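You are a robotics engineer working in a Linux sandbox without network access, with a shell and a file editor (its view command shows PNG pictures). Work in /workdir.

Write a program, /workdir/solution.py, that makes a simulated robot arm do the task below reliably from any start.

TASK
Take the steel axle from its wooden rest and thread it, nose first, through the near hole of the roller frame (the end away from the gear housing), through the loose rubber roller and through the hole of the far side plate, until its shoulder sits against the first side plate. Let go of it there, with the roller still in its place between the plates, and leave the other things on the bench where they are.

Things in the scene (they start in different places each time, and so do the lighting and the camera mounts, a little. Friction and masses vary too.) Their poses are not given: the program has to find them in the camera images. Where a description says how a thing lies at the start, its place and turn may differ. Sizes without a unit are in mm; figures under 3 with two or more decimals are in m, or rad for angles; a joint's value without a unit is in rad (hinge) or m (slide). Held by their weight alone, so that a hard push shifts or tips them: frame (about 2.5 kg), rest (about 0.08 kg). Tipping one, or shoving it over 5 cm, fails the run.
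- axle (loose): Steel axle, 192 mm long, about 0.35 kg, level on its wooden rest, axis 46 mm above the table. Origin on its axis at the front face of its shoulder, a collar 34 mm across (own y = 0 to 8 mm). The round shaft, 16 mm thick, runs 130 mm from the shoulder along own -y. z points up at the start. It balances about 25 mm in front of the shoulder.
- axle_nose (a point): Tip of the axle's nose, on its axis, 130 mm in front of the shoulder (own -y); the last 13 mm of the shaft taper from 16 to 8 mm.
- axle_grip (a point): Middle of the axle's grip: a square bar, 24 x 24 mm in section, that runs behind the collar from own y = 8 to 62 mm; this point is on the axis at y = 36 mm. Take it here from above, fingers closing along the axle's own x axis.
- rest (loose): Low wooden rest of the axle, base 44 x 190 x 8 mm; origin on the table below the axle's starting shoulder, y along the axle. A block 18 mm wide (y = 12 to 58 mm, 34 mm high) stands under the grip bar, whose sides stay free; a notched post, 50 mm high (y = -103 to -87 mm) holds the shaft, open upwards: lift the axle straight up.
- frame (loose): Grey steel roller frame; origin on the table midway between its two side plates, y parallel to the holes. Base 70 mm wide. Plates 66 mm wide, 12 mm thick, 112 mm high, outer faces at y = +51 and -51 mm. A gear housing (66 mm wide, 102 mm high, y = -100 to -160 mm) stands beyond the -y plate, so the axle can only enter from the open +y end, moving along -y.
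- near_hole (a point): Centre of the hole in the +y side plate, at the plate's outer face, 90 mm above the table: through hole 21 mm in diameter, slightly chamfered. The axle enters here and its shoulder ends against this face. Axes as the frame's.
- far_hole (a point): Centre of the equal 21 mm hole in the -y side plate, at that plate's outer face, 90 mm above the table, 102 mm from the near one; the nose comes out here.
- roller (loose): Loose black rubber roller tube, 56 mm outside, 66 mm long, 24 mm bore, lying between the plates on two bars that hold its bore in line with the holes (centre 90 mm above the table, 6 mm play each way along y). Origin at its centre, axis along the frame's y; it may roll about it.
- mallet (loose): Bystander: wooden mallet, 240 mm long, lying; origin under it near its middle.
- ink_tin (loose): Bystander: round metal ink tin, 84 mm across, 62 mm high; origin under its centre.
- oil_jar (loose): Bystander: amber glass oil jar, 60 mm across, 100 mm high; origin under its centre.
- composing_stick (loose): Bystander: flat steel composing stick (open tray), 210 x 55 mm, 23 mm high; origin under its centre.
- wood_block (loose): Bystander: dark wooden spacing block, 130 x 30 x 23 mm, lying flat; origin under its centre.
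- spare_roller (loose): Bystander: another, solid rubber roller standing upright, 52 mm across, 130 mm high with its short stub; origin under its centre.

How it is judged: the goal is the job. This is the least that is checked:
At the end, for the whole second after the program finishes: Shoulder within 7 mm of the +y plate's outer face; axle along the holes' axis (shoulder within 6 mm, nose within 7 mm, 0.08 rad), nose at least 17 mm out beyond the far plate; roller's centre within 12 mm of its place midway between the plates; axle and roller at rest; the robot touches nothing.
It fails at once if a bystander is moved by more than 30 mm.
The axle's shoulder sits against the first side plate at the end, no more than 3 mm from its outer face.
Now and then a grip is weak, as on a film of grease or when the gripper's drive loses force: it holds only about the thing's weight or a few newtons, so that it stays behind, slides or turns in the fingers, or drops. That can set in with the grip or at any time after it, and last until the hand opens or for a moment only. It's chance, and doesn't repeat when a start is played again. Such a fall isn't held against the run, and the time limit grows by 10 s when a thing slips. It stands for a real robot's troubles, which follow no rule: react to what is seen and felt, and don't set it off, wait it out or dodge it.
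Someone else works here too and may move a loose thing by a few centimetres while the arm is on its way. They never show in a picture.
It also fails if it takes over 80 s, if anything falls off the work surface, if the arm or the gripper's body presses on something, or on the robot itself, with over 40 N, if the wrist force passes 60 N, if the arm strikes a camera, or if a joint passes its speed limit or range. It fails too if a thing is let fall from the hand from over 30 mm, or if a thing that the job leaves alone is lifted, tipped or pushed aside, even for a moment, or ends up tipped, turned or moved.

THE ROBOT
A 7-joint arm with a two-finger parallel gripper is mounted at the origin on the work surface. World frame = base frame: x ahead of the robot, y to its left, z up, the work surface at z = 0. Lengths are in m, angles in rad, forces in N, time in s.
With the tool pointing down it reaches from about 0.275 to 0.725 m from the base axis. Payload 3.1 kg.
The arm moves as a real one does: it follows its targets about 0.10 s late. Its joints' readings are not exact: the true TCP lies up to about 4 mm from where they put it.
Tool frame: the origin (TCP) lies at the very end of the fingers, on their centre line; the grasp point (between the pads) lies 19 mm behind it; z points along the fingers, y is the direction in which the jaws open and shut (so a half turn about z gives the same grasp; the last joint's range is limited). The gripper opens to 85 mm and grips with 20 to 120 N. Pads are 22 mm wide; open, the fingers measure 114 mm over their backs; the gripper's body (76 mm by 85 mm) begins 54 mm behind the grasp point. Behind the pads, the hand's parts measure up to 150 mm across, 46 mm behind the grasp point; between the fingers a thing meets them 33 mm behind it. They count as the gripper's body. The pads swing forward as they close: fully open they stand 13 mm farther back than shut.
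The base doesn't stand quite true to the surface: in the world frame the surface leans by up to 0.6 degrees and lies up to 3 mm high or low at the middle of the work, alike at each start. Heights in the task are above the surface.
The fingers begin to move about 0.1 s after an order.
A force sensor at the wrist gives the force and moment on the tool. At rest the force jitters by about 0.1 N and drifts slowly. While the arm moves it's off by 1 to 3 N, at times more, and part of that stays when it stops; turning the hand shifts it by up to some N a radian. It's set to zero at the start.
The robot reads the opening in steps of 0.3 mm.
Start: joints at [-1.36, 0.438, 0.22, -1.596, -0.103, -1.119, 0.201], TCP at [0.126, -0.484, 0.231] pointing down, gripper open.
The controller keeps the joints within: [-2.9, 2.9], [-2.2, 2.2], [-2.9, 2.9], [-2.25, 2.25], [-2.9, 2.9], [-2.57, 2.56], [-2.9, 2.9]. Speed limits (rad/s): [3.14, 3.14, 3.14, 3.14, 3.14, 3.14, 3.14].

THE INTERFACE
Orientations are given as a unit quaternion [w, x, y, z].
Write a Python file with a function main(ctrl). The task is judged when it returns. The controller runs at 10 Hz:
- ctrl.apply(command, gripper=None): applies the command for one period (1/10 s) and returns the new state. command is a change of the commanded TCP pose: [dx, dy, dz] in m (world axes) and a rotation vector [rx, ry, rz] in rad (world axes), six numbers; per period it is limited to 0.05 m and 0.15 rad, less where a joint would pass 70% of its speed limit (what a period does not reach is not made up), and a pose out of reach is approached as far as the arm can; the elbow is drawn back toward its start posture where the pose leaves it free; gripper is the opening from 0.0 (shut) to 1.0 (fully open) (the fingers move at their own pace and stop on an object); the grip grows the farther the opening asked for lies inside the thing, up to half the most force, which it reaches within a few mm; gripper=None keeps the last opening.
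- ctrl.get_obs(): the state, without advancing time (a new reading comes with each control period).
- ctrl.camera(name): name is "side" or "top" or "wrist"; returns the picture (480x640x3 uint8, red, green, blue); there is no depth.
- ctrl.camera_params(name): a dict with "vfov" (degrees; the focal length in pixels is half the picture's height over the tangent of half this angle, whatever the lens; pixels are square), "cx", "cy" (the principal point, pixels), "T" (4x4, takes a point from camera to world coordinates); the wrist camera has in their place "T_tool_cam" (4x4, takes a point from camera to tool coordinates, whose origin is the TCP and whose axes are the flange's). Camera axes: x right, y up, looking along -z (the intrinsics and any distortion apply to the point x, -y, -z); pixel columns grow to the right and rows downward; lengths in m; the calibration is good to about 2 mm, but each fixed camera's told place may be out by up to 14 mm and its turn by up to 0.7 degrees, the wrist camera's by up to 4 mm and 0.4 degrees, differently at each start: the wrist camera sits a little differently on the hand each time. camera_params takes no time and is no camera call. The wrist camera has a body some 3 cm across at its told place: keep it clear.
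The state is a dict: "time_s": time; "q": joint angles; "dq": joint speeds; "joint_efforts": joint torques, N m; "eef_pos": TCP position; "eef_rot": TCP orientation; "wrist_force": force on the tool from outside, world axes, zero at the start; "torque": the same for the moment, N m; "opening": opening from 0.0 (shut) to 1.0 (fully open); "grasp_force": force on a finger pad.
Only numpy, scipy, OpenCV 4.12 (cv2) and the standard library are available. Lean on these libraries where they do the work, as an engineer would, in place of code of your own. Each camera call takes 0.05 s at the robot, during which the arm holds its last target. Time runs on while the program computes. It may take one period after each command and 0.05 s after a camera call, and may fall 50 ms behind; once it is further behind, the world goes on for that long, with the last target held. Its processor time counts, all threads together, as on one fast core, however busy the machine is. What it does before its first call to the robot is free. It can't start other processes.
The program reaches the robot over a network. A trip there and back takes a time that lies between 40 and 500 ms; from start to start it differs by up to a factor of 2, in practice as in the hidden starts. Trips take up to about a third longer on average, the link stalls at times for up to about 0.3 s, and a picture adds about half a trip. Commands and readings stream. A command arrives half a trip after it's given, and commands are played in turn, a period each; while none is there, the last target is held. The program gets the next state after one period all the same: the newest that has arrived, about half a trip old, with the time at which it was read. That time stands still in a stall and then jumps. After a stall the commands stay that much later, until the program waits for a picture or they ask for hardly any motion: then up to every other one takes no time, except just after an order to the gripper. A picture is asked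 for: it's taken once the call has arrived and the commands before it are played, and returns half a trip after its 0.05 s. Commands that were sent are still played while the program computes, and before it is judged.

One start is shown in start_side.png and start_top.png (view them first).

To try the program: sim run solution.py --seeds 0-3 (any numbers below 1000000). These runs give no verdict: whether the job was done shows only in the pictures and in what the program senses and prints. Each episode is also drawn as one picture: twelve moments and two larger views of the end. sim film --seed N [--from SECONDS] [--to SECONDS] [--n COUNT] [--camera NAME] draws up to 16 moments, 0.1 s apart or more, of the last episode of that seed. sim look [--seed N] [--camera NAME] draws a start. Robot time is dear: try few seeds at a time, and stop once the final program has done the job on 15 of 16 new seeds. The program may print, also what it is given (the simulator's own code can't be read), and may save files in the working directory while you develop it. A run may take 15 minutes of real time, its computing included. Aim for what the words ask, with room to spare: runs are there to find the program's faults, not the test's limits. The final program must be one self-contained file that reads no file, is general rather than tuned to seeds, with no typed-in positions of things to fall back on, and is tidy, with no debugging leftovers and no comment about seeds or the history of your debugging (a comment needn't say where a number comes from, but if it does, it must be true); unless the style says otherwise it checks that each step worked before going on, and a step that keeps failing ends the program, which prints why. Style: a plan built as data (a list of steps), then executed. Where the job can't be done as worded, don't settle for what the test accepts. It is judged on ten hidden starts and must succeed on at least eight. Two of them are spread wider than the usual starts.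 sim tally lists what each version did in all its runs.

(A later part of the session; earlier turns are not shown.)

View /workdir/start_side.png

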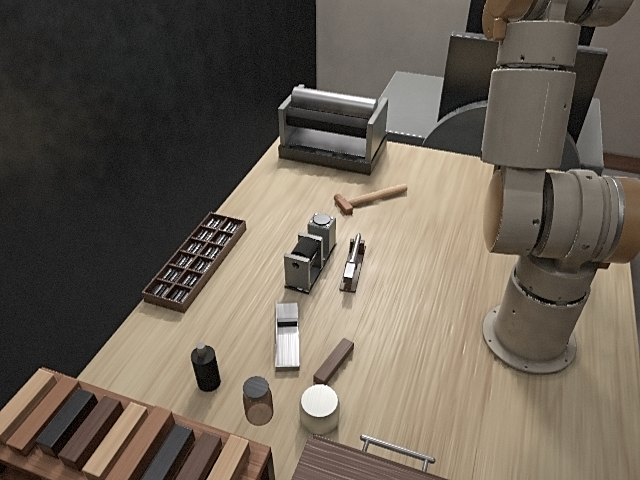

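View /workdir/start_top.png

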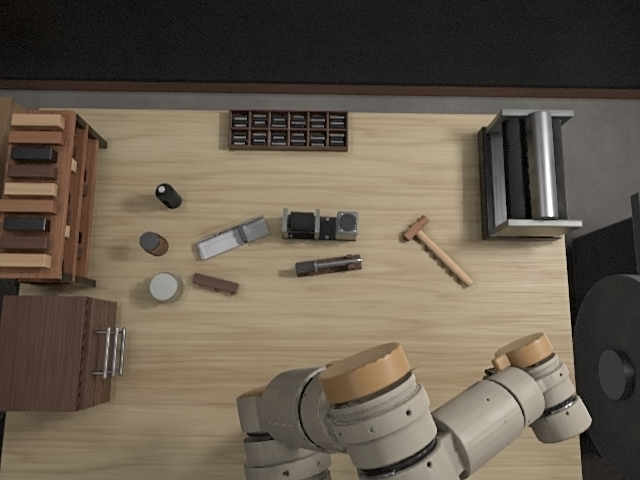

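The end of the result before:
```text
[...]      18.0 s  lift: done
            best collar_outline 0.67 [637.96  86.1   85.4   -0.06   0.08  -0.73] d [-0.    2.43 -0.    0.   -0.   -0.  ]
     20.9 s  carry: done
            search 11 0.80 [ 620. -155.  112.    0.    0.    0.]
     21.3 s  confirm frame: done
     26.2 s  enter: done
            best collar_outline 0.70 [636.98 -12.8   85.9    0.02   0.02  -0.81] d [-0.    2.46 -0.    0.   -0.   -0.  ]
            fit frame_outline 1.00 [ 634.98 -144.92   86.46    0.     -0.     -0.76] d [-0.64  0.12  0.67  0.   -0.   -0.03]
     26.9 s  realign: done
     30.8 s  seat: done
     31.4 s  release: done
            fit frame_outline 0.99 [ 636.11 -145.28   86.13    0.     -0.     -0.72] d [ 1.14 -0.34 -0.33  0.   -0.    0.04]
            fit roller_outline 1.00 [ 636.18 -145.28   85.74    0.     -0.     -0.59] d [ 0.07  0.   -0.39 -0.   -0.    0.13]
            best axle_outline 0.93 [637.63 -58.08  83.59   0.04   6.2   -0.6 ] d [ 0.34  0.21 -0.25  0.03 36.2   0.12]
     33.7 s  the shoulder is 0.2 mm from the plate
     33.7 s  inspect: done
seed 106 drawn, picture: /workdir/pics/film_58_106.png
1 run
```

```bash
cd /workdir && md5sum solution.py && sim run solution.py --seeds 200-203 > g1.txt 2>&1; grep -v ": done\|printed" g1.txt | sed 's/(forces smoothed.*limit)//'
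```

```text
0a9724c15c27b4b47d6b553767198d73  solution.py
seed 200: ran (33.17 s, 0.68 s of it while the program computed)
  peaks : {'wrist_N': 9.08, 'joint_speed': 0.4}
     31.5 s  the shoulder is 0.2 mm from the plate
seed 201: ran (50.89 s, 1.05 s of it while the program computed)
  peaks : {'wrist_N': 8.09, 'joint_speed': 0.36}
     16.8 s  lift: the collar has moved -1.0 mm
     49.3 s  the shoulder is 0.2 mm from the plate
seed 202: ran (37.0 s, 0.44 s of it while the program computed)
  peaks : {'wrist_N': 9.13, 'joint_speed': 0.36}
     14.2 s  grasp: the grip is weak
     35.5 s  the shoulder is 0.5 mm from the plate
seed 203: ran (33.75 s, 0.91 s of it while the program computed)
  peaks : {'wrist_N': 9.48, 'joint_speed': 0.42}
     32.2 s  the shoulder is 0.4 mm from the plate
seed 200 drawn, picture: /workdir/pics/film_62_200.png
seed 201 drawn, picture: /workdir/pics/film_62_201.png
seed 202 drawn, picture: /workdir/pics/film_62_202.png
seed 203 drawn, picture: /workdir/pics/film_62_203.png
4 run
```

```bash
cd /workdir && sim run solution.py --seeds 204-207 > g2.txt 2>&1; grep -v ": done\|printed" g2.txt | sed 's/(forces smoothed.*limit)//'
```

View /workdir/pics/film_62_201.png

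```text
seed 204: ran (35.19 s, 0.47 s of it while the program computed)
  peaks : {'wrist_N': 8.04, 'joint_speed': 0.4}
     33.7 s  the shoulder is 0.4 mm from the plate
seed 205: ran (30.67 s, 0.61 s of it while the program computed)
  peaks : {'wrist_N': 9.71, 'joint_speed': 0.35}
     29.2 s  the shoulder is 0.6 mm from the plate
seed 206: ran (36.78 s, 0.62 s of it while the program computed)
  peaks : {'wrist_N': 7.66, 'joint_speed': 0.4}
     35.1 s  the shoulder is 0.5 mm from the plate
seed 207: ran (32.48 s, 0.46 s of it while the program computed)
  peaks : {'wrist_N': 7.37, 'joint_speed': 0.33}
     30.9 s  the shoulder is 0.4 mm from the plate
seed 204 drawn, picture: /workdir/pics/film_66_204.png
seed 205 drawn, picture: /workdir/pics/film_66_205.png
seed 206 drawn, picture: /workdir/pics/film_66_206.png
seed 207 drawn, picture: /workdir/pics/film_66_207.png
4 run
```

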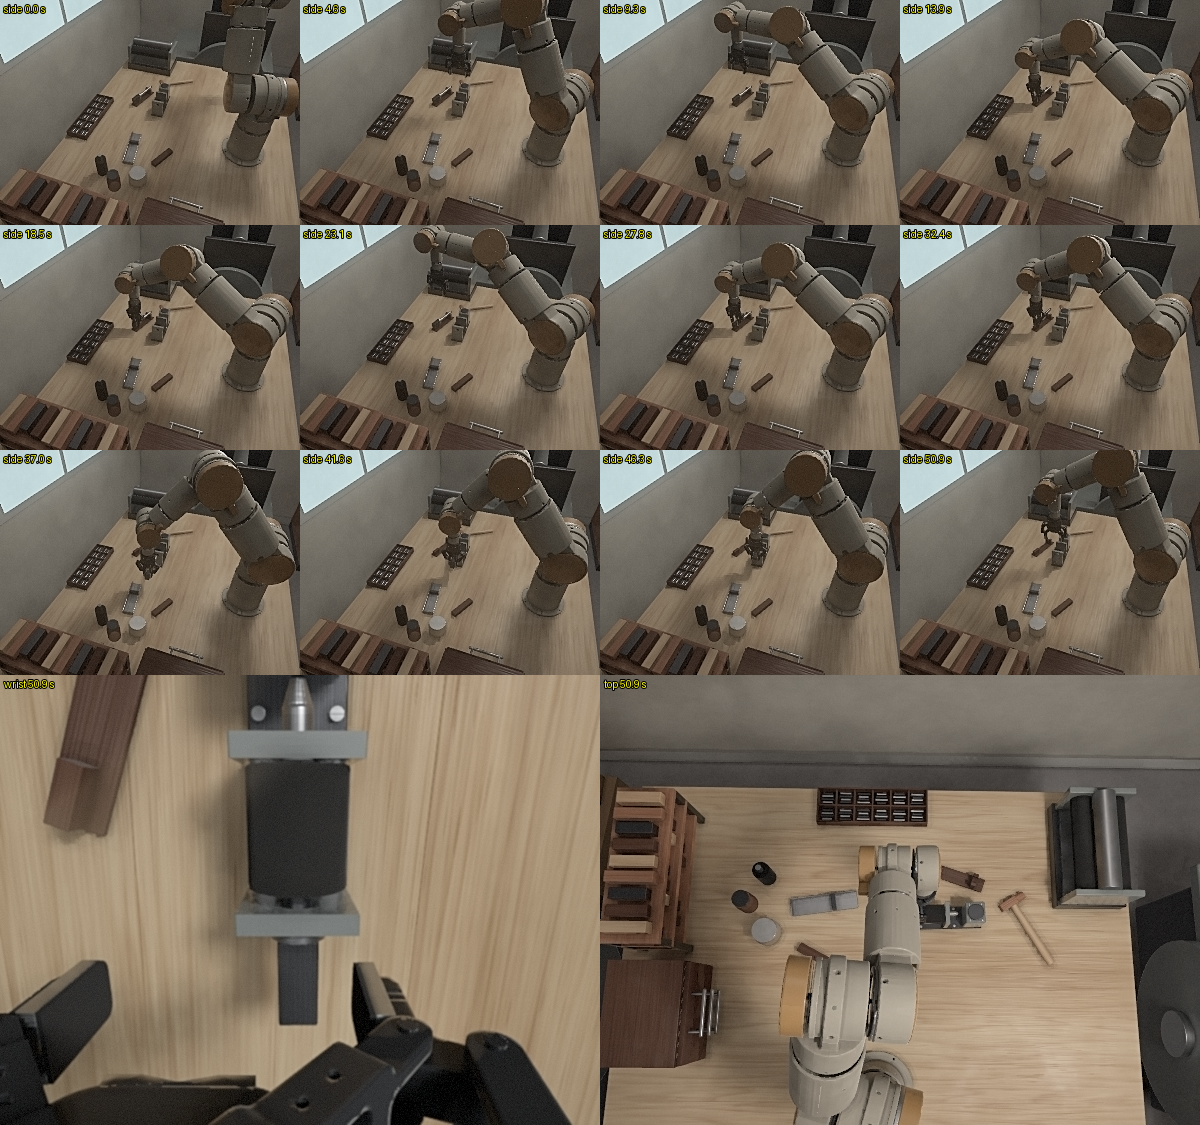

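```bash
cd /workdir && sim run solution.py --seeds 208-211 > g3.txt 2>&1; grep -v ": done\|printed" g3.txt | sed 's/(forces smoothed.*limit)//'
```

```text
seed 208: ran (30.81 s, 0.58 s of it while the program computed)
  peaks : {'wrist_N': 9.51, 'joint_speed': 0.36}
     29.2 s  the shoulder is 0.4 mm from the plate
seed 209: ran (32.61 s, 0.57 s of it while the program computed)
  peaks : {'wrist_N': 7.64, 'joint_speed': 0.34}
     31.1 s  the shoulder is 0.6 mm from the plate
seed 210: ran (48.67 s, 0.72 s of it while the program computed)
  peaks : {'wrist_N': 9.48, 'joint_speed': 0.33}
     16.1 s  lift: the collar has moved -1.6 mm
     47.1 s  the shoulder is 0.2 mm from the plate
seed 211: ran (32.34 s, 0.61 s of it while the program computed)
  peaks : {'wrist_N': 7.46, 'joint_speed': 0.31}
     30.8 s  the shoulder is 0.3 mm from the plate
seed 208 drawn, picture: /workdir/pics/film_70_208.png
seed 209 drawn, picture: /workdir/pics/film_70_209.png
seed 210 drawn, picture: /workdir/pics/film_70_210.png
seed 211 drawn, picture: /workdir/pics/film_70_211.png
4 run
```

```bash
cd /workdir && sim run solution.py --seeds 212-215 > g4.txt 2>&1; grep -v ": done\|printed" g4.txt | sed 's/(forces smoothed.*limit)//'
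```

```text
seed 212: ran (58.2 s, 1.4 s of it while the program computed)
  peaks : {'wrist_N': 7.89, 'joint_speed': 0.32}
     15.3 s  lift: the collar has moved -1.4 mm
     27.6 s  lift: the collar has moved -1.3 mm
     56.7 s  the shoulder is 0.7 mm from the plate
seed 213: ran (38.06 s, 0.47 s of it while the program computed)
  peaks : {'wrist_N': 9.33, 'joint_speed': 0.38}
     14.8 s  grasp: the grip is weak
     36.5 s  the shoulder is 0.4 mm from the plate
seed 214: ran (31.18 s, 0.53 s of it while the program computed)
  peaks : {'wrist_N': 8.72, 'joint_speed': 0.3}
     29.6 s  the shoulder is 0.4 mm from the plate
seed 215: ran (37.43 s, 0.48 s of it while the program computed)
  peaks : {'wrist_N': 8.0, 'joint_speed': 0.37}
     35.9 s  the shoulder is 0.3 mm from the plate
seed 212 drawn, picture: /workdir/pics/film_74_212.png
seed 213 drawn, picture: /workdir/pics/film_74_213.png
seed 214 drawn, picture: /workdir/pics/film_74_214.png
seed 215 drawn, picture: /workdir/pics/film_74_215.png
4 run
```

```bash
cd /workdir && python3 - <<'E'
import cv2,glob,numpy as np
ims=[];ov=[]
for s in range(200,216):
    f=glob.glob(f'pics/film_*_{s}.png')[0]; im=cv2.imread(f)
    c=im[675:1075,190:410].copy(); cv2.putText(c,str(s),(2,390),0,.6,(0,0,255),2); ims.append(c)
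    a=im[0:225,0:300].astype(int); b=im[450:675,900:1200].astype(int)
    o=np.dstack([a.mean(2),a.mean(2),b.mean(2)]).astype('u1')[60:205,70:220]
    ov.append(cv2.resize(o,None,fx=3,fy=3,interpolation=cv2.INTER_CUBIC))
cv2.imwrite('m.png',np.vstack([np.hstack(ims[:8]),np.hstack(ims[8:])]))
cv2.imwrite('m2.png',np.vstack([np.hstack(ov[i:i+4]) for i in range(0,16,4)]))
E
sed -n '/seed 212: ran/,/seed 213: ran/p' g4.txt; sim film --seed 212 --from 13.9 --to 15.6 --n 8 --camera wrist; sim film --seed 212 --from 26.2 --to 27.9 --n 8 --camera wrist; sim tally
```

View /workdir/m.png

View /workdir/m2.png

```text
seed 212: ran (58.2 s, 1.4 s of it while the program computed)
  peaks (forces smoothed over 0.04 s; joint_speed as a share of its limit): {'wrist_N': 7.89, 'joint_speed': 0.32}
  printed:
      0.2 s  calibrate: done
      0.6 s  survey: done
      7.0 s  measure frame: done
     11.0 s  measure axle: done
     11.3 s  watch frame: done
     14.2 s  grasp: done
     15.3 s  lift: the collar has moved -1.4 mm
     23.2 s  measure axle: done
     23.5 s  watch frame: done
     26.5 s  grasp: done
     27.6 s  lift: the collar has moved -1.3 mm
     35.3 s  measure axle: done
     35.6 s  watch frame: done
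     38.7 s  grasp: done
     40.3 s  lift: done
     44.1 s  carry: done
     44.5 s  confirm frame: done
     49.4 s  enter: done
     50.0 s  realign: done
     53.7 s  seat: done
     54.4 s  release: done
     56.7 s  the shoulder is 0.7 mm from the plate
     56.7 s  inspect: done
seed 213: ran (38.06 s, 0.47 s of it while the program computed)
picture: /workdir/pics/part_2_212.png
picture: /workdir/pics/part_3_212.png
versions 1-5: 13 runs
version 6, dev.py: 4 runs, on seeds 4-7; peak wrist force 8 N, highest fall 19 mm, largest shift of a thing to be left alone 0 mm
version 7, dev.py: 4 runs, on seeds 0,4-6; peak wrist force 42 N, highest fall 50 mm, largest shift of a thing to be left alone 2 mm
version 8, dev.py: 1 runs, on seeds 0; peak wrist force 6 N, highest fall 0 mm, largest shift of a thing to be left alone 0 mm
version 9, dev.py: 4 runs, on seeds 0,4-6; peak wrist force 9 N, highest fall 57 mm, largest shift of a thing to be left alone 8 mm
version 10, dev.py: 8 runs, on seeds 8-15; peak wrist force 10 N, highest fall 1 mm, largest shift of a thing to be left alone 2 mm
version 11, dev.py: 6 runs, on seeds 1,8-12; peak wrist force 40 N, highest fall 38 mm, largest shift of a thing to be left alone 4 mm
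version 12, dev.py: 4 runs, on seeds 1,9-11; peak wrist force 15 N, highest fall 33 mm, largest shift of a thing to be left alone 1 mm
version 13, dev.py: 4 runs, on seeds 17,23,25,27; peak wrist force 9 N, highest fall 1 mm, largest shift of a thing to be left alone 1 mm
version 14, solution.py: 8 runs, on seeds 100-107; peak wrist force 9 N, highest fall 1 mm, largest shift of a thing to be left alone 2 mm
version 15, dev.py: 1 runs, on seeds 106; peak wrist force 9 N, highest fall 1 mm, largest shift of a thing to be left alone 2 mm
version 16, dev.py: 1 runs, on seeds 106; peak wrist force 8 N, highest fall 1 mm, largest shift of a thing to be left alone 2 mm
version 17, solution.py as it stands: 16 runs, on seeds 200-215; peak wrist force 10 N, highest fall 1 mm, largest shift of a thing to be left alone 3 mm
```

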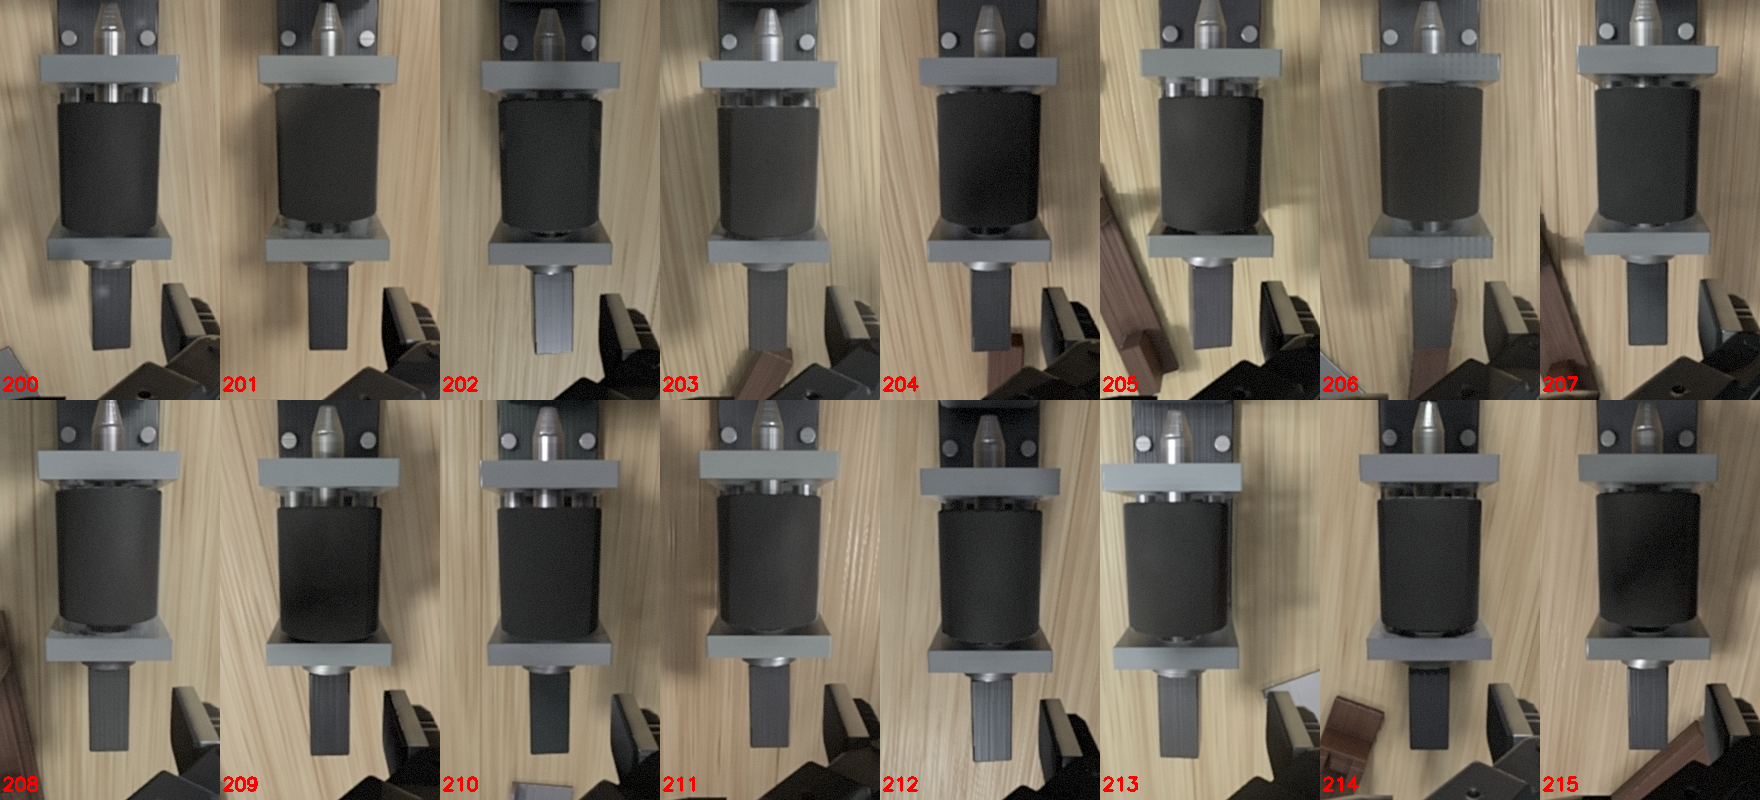

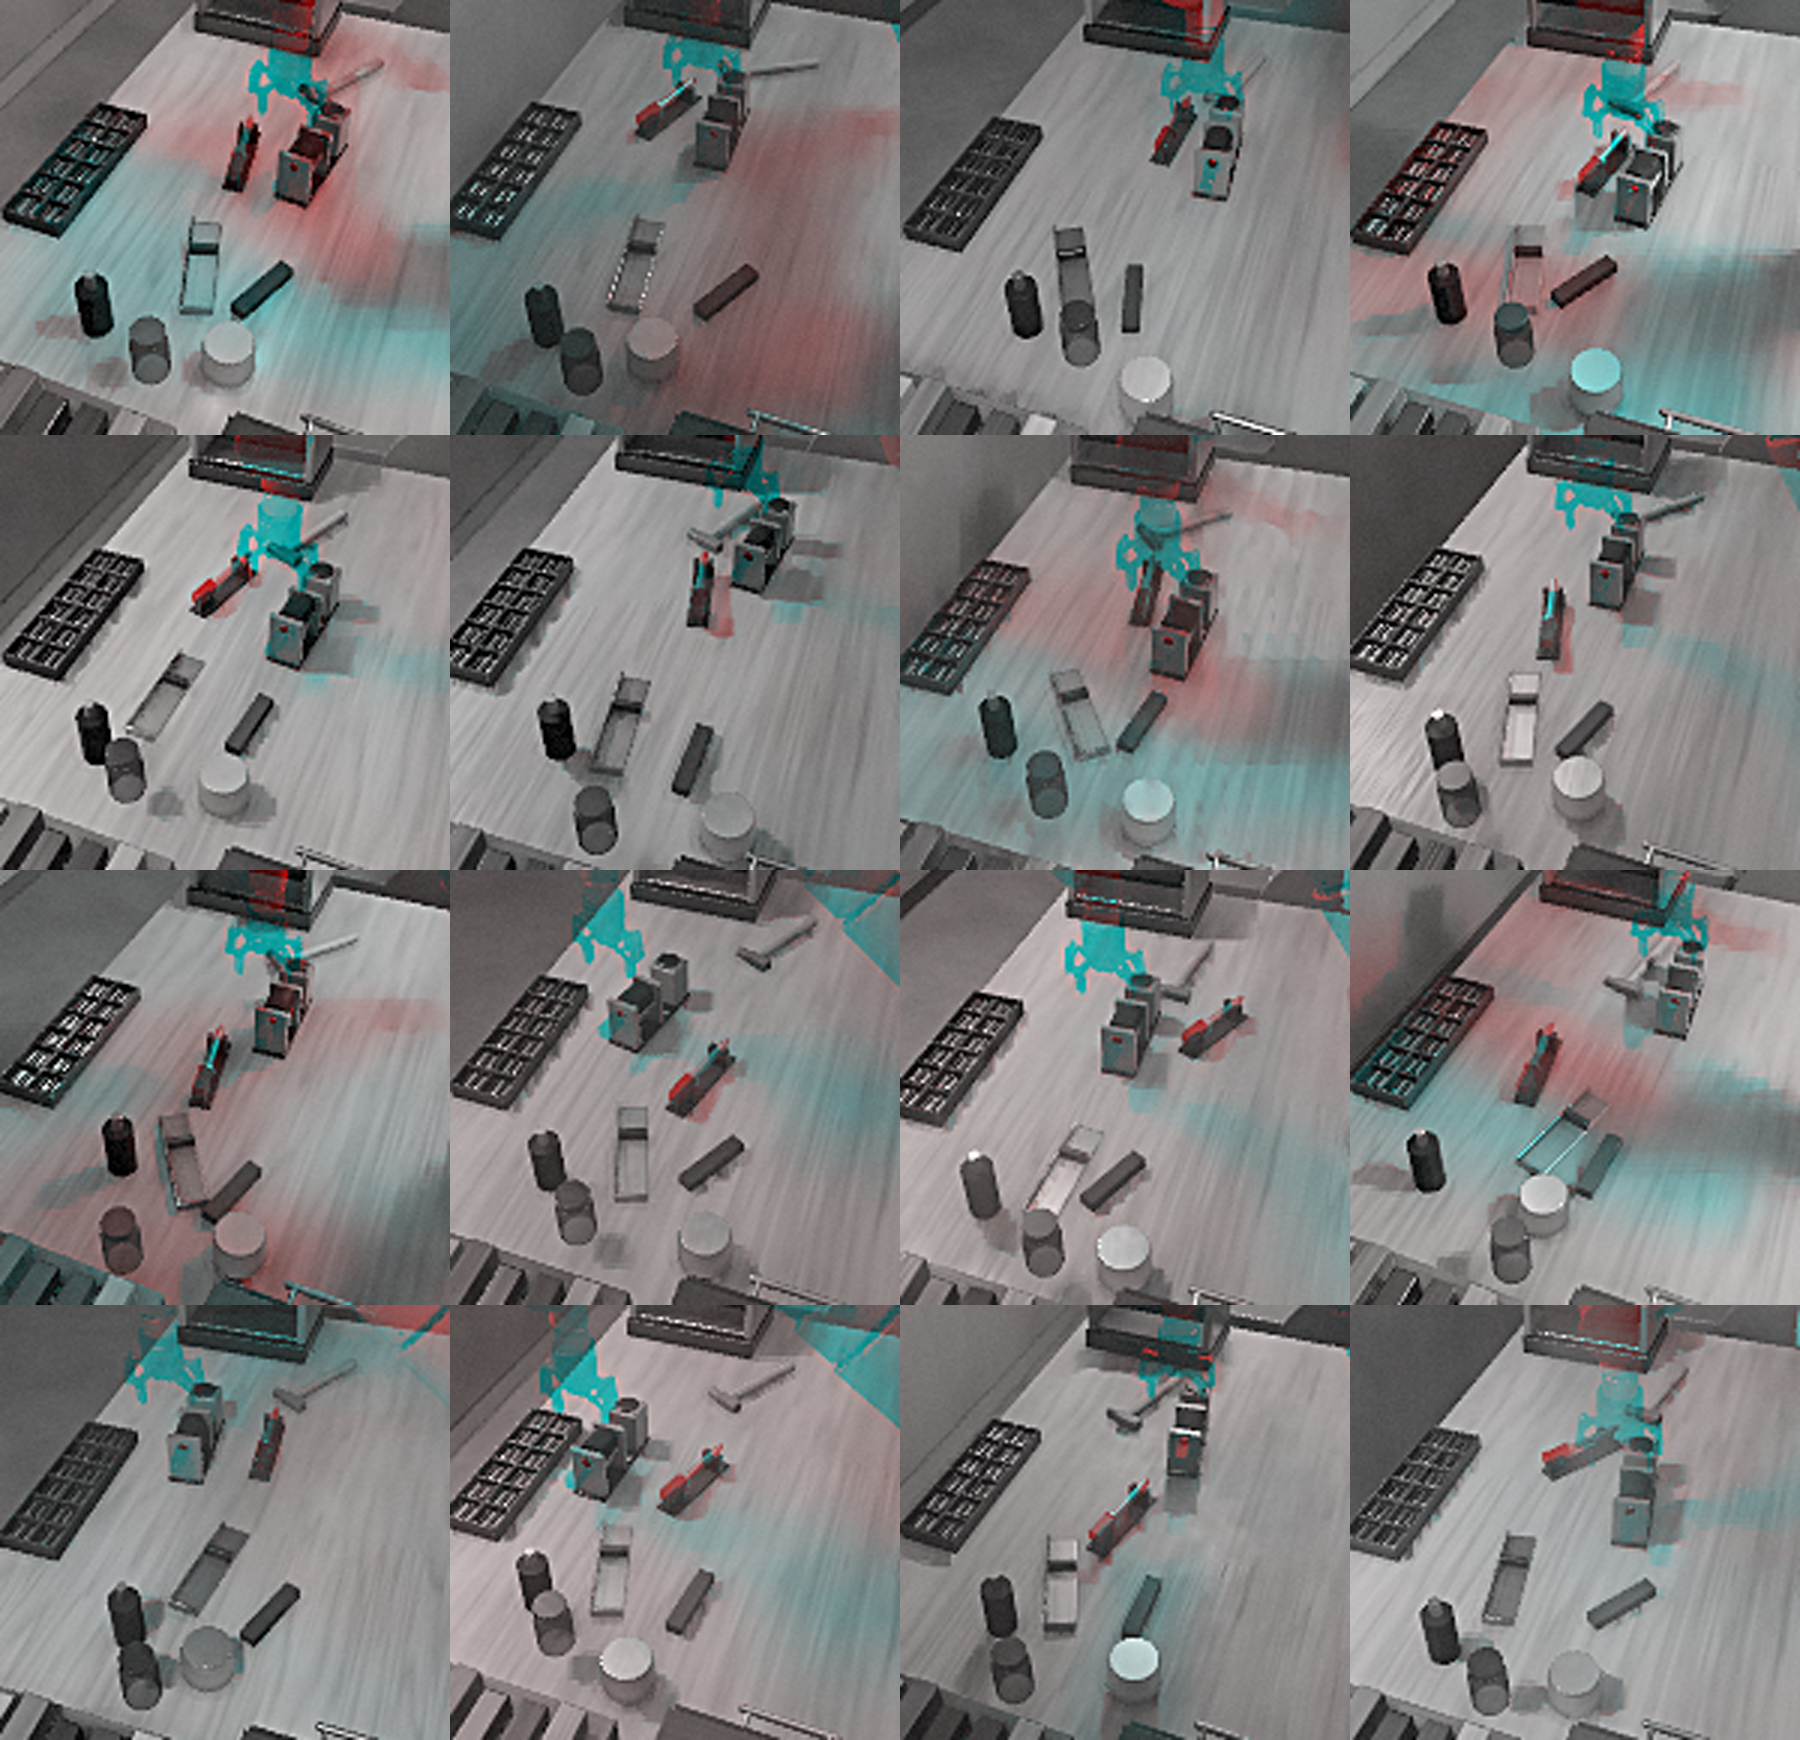

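View /workdir/pics/part_2_212.png

View /workdir/pics/part_3_212.png

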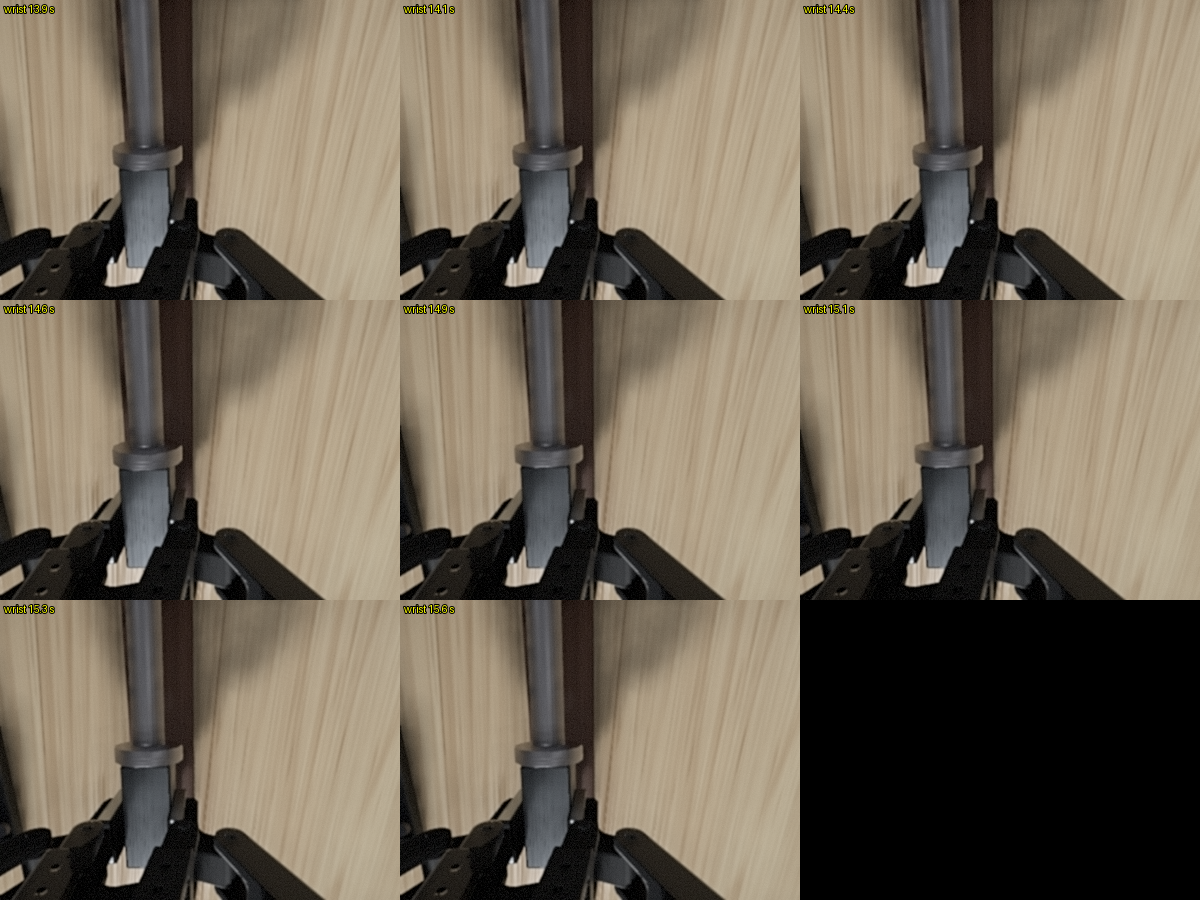

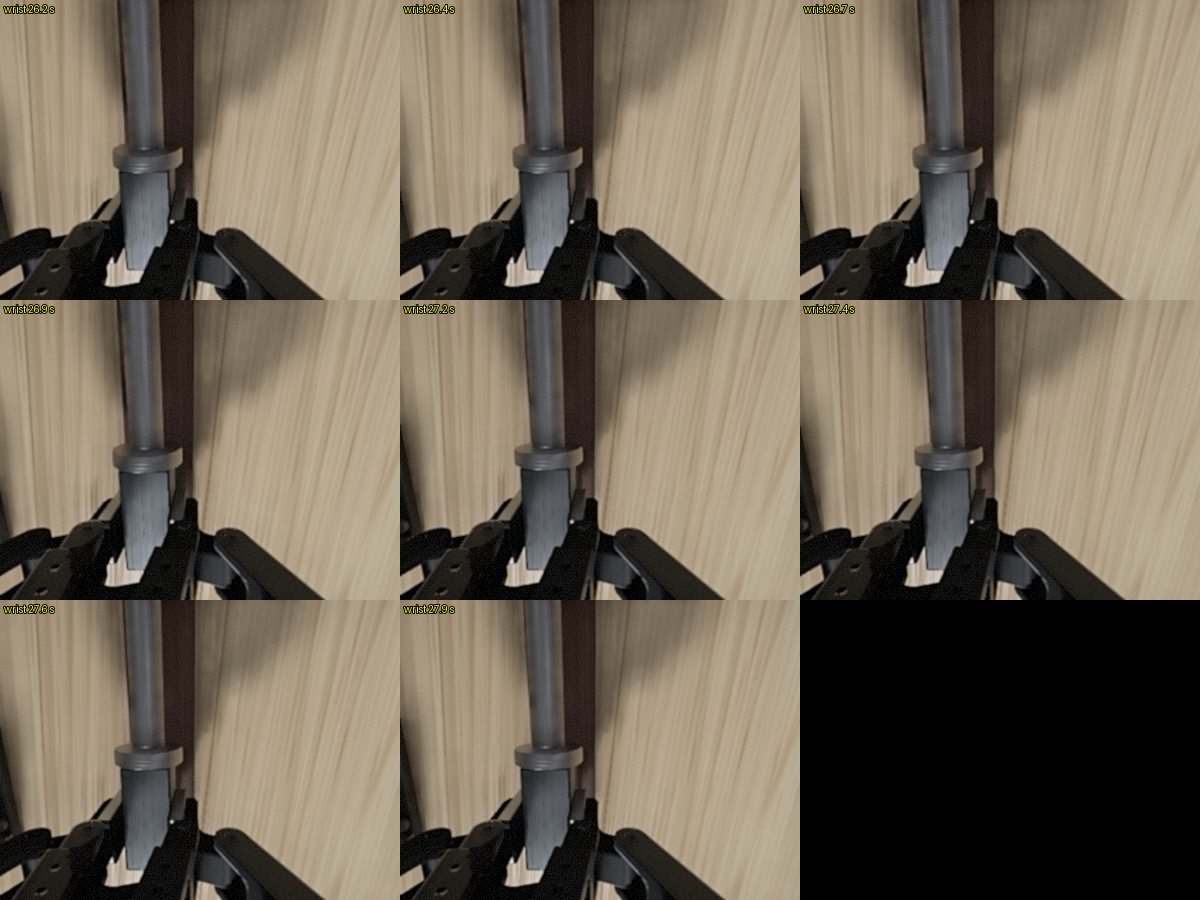

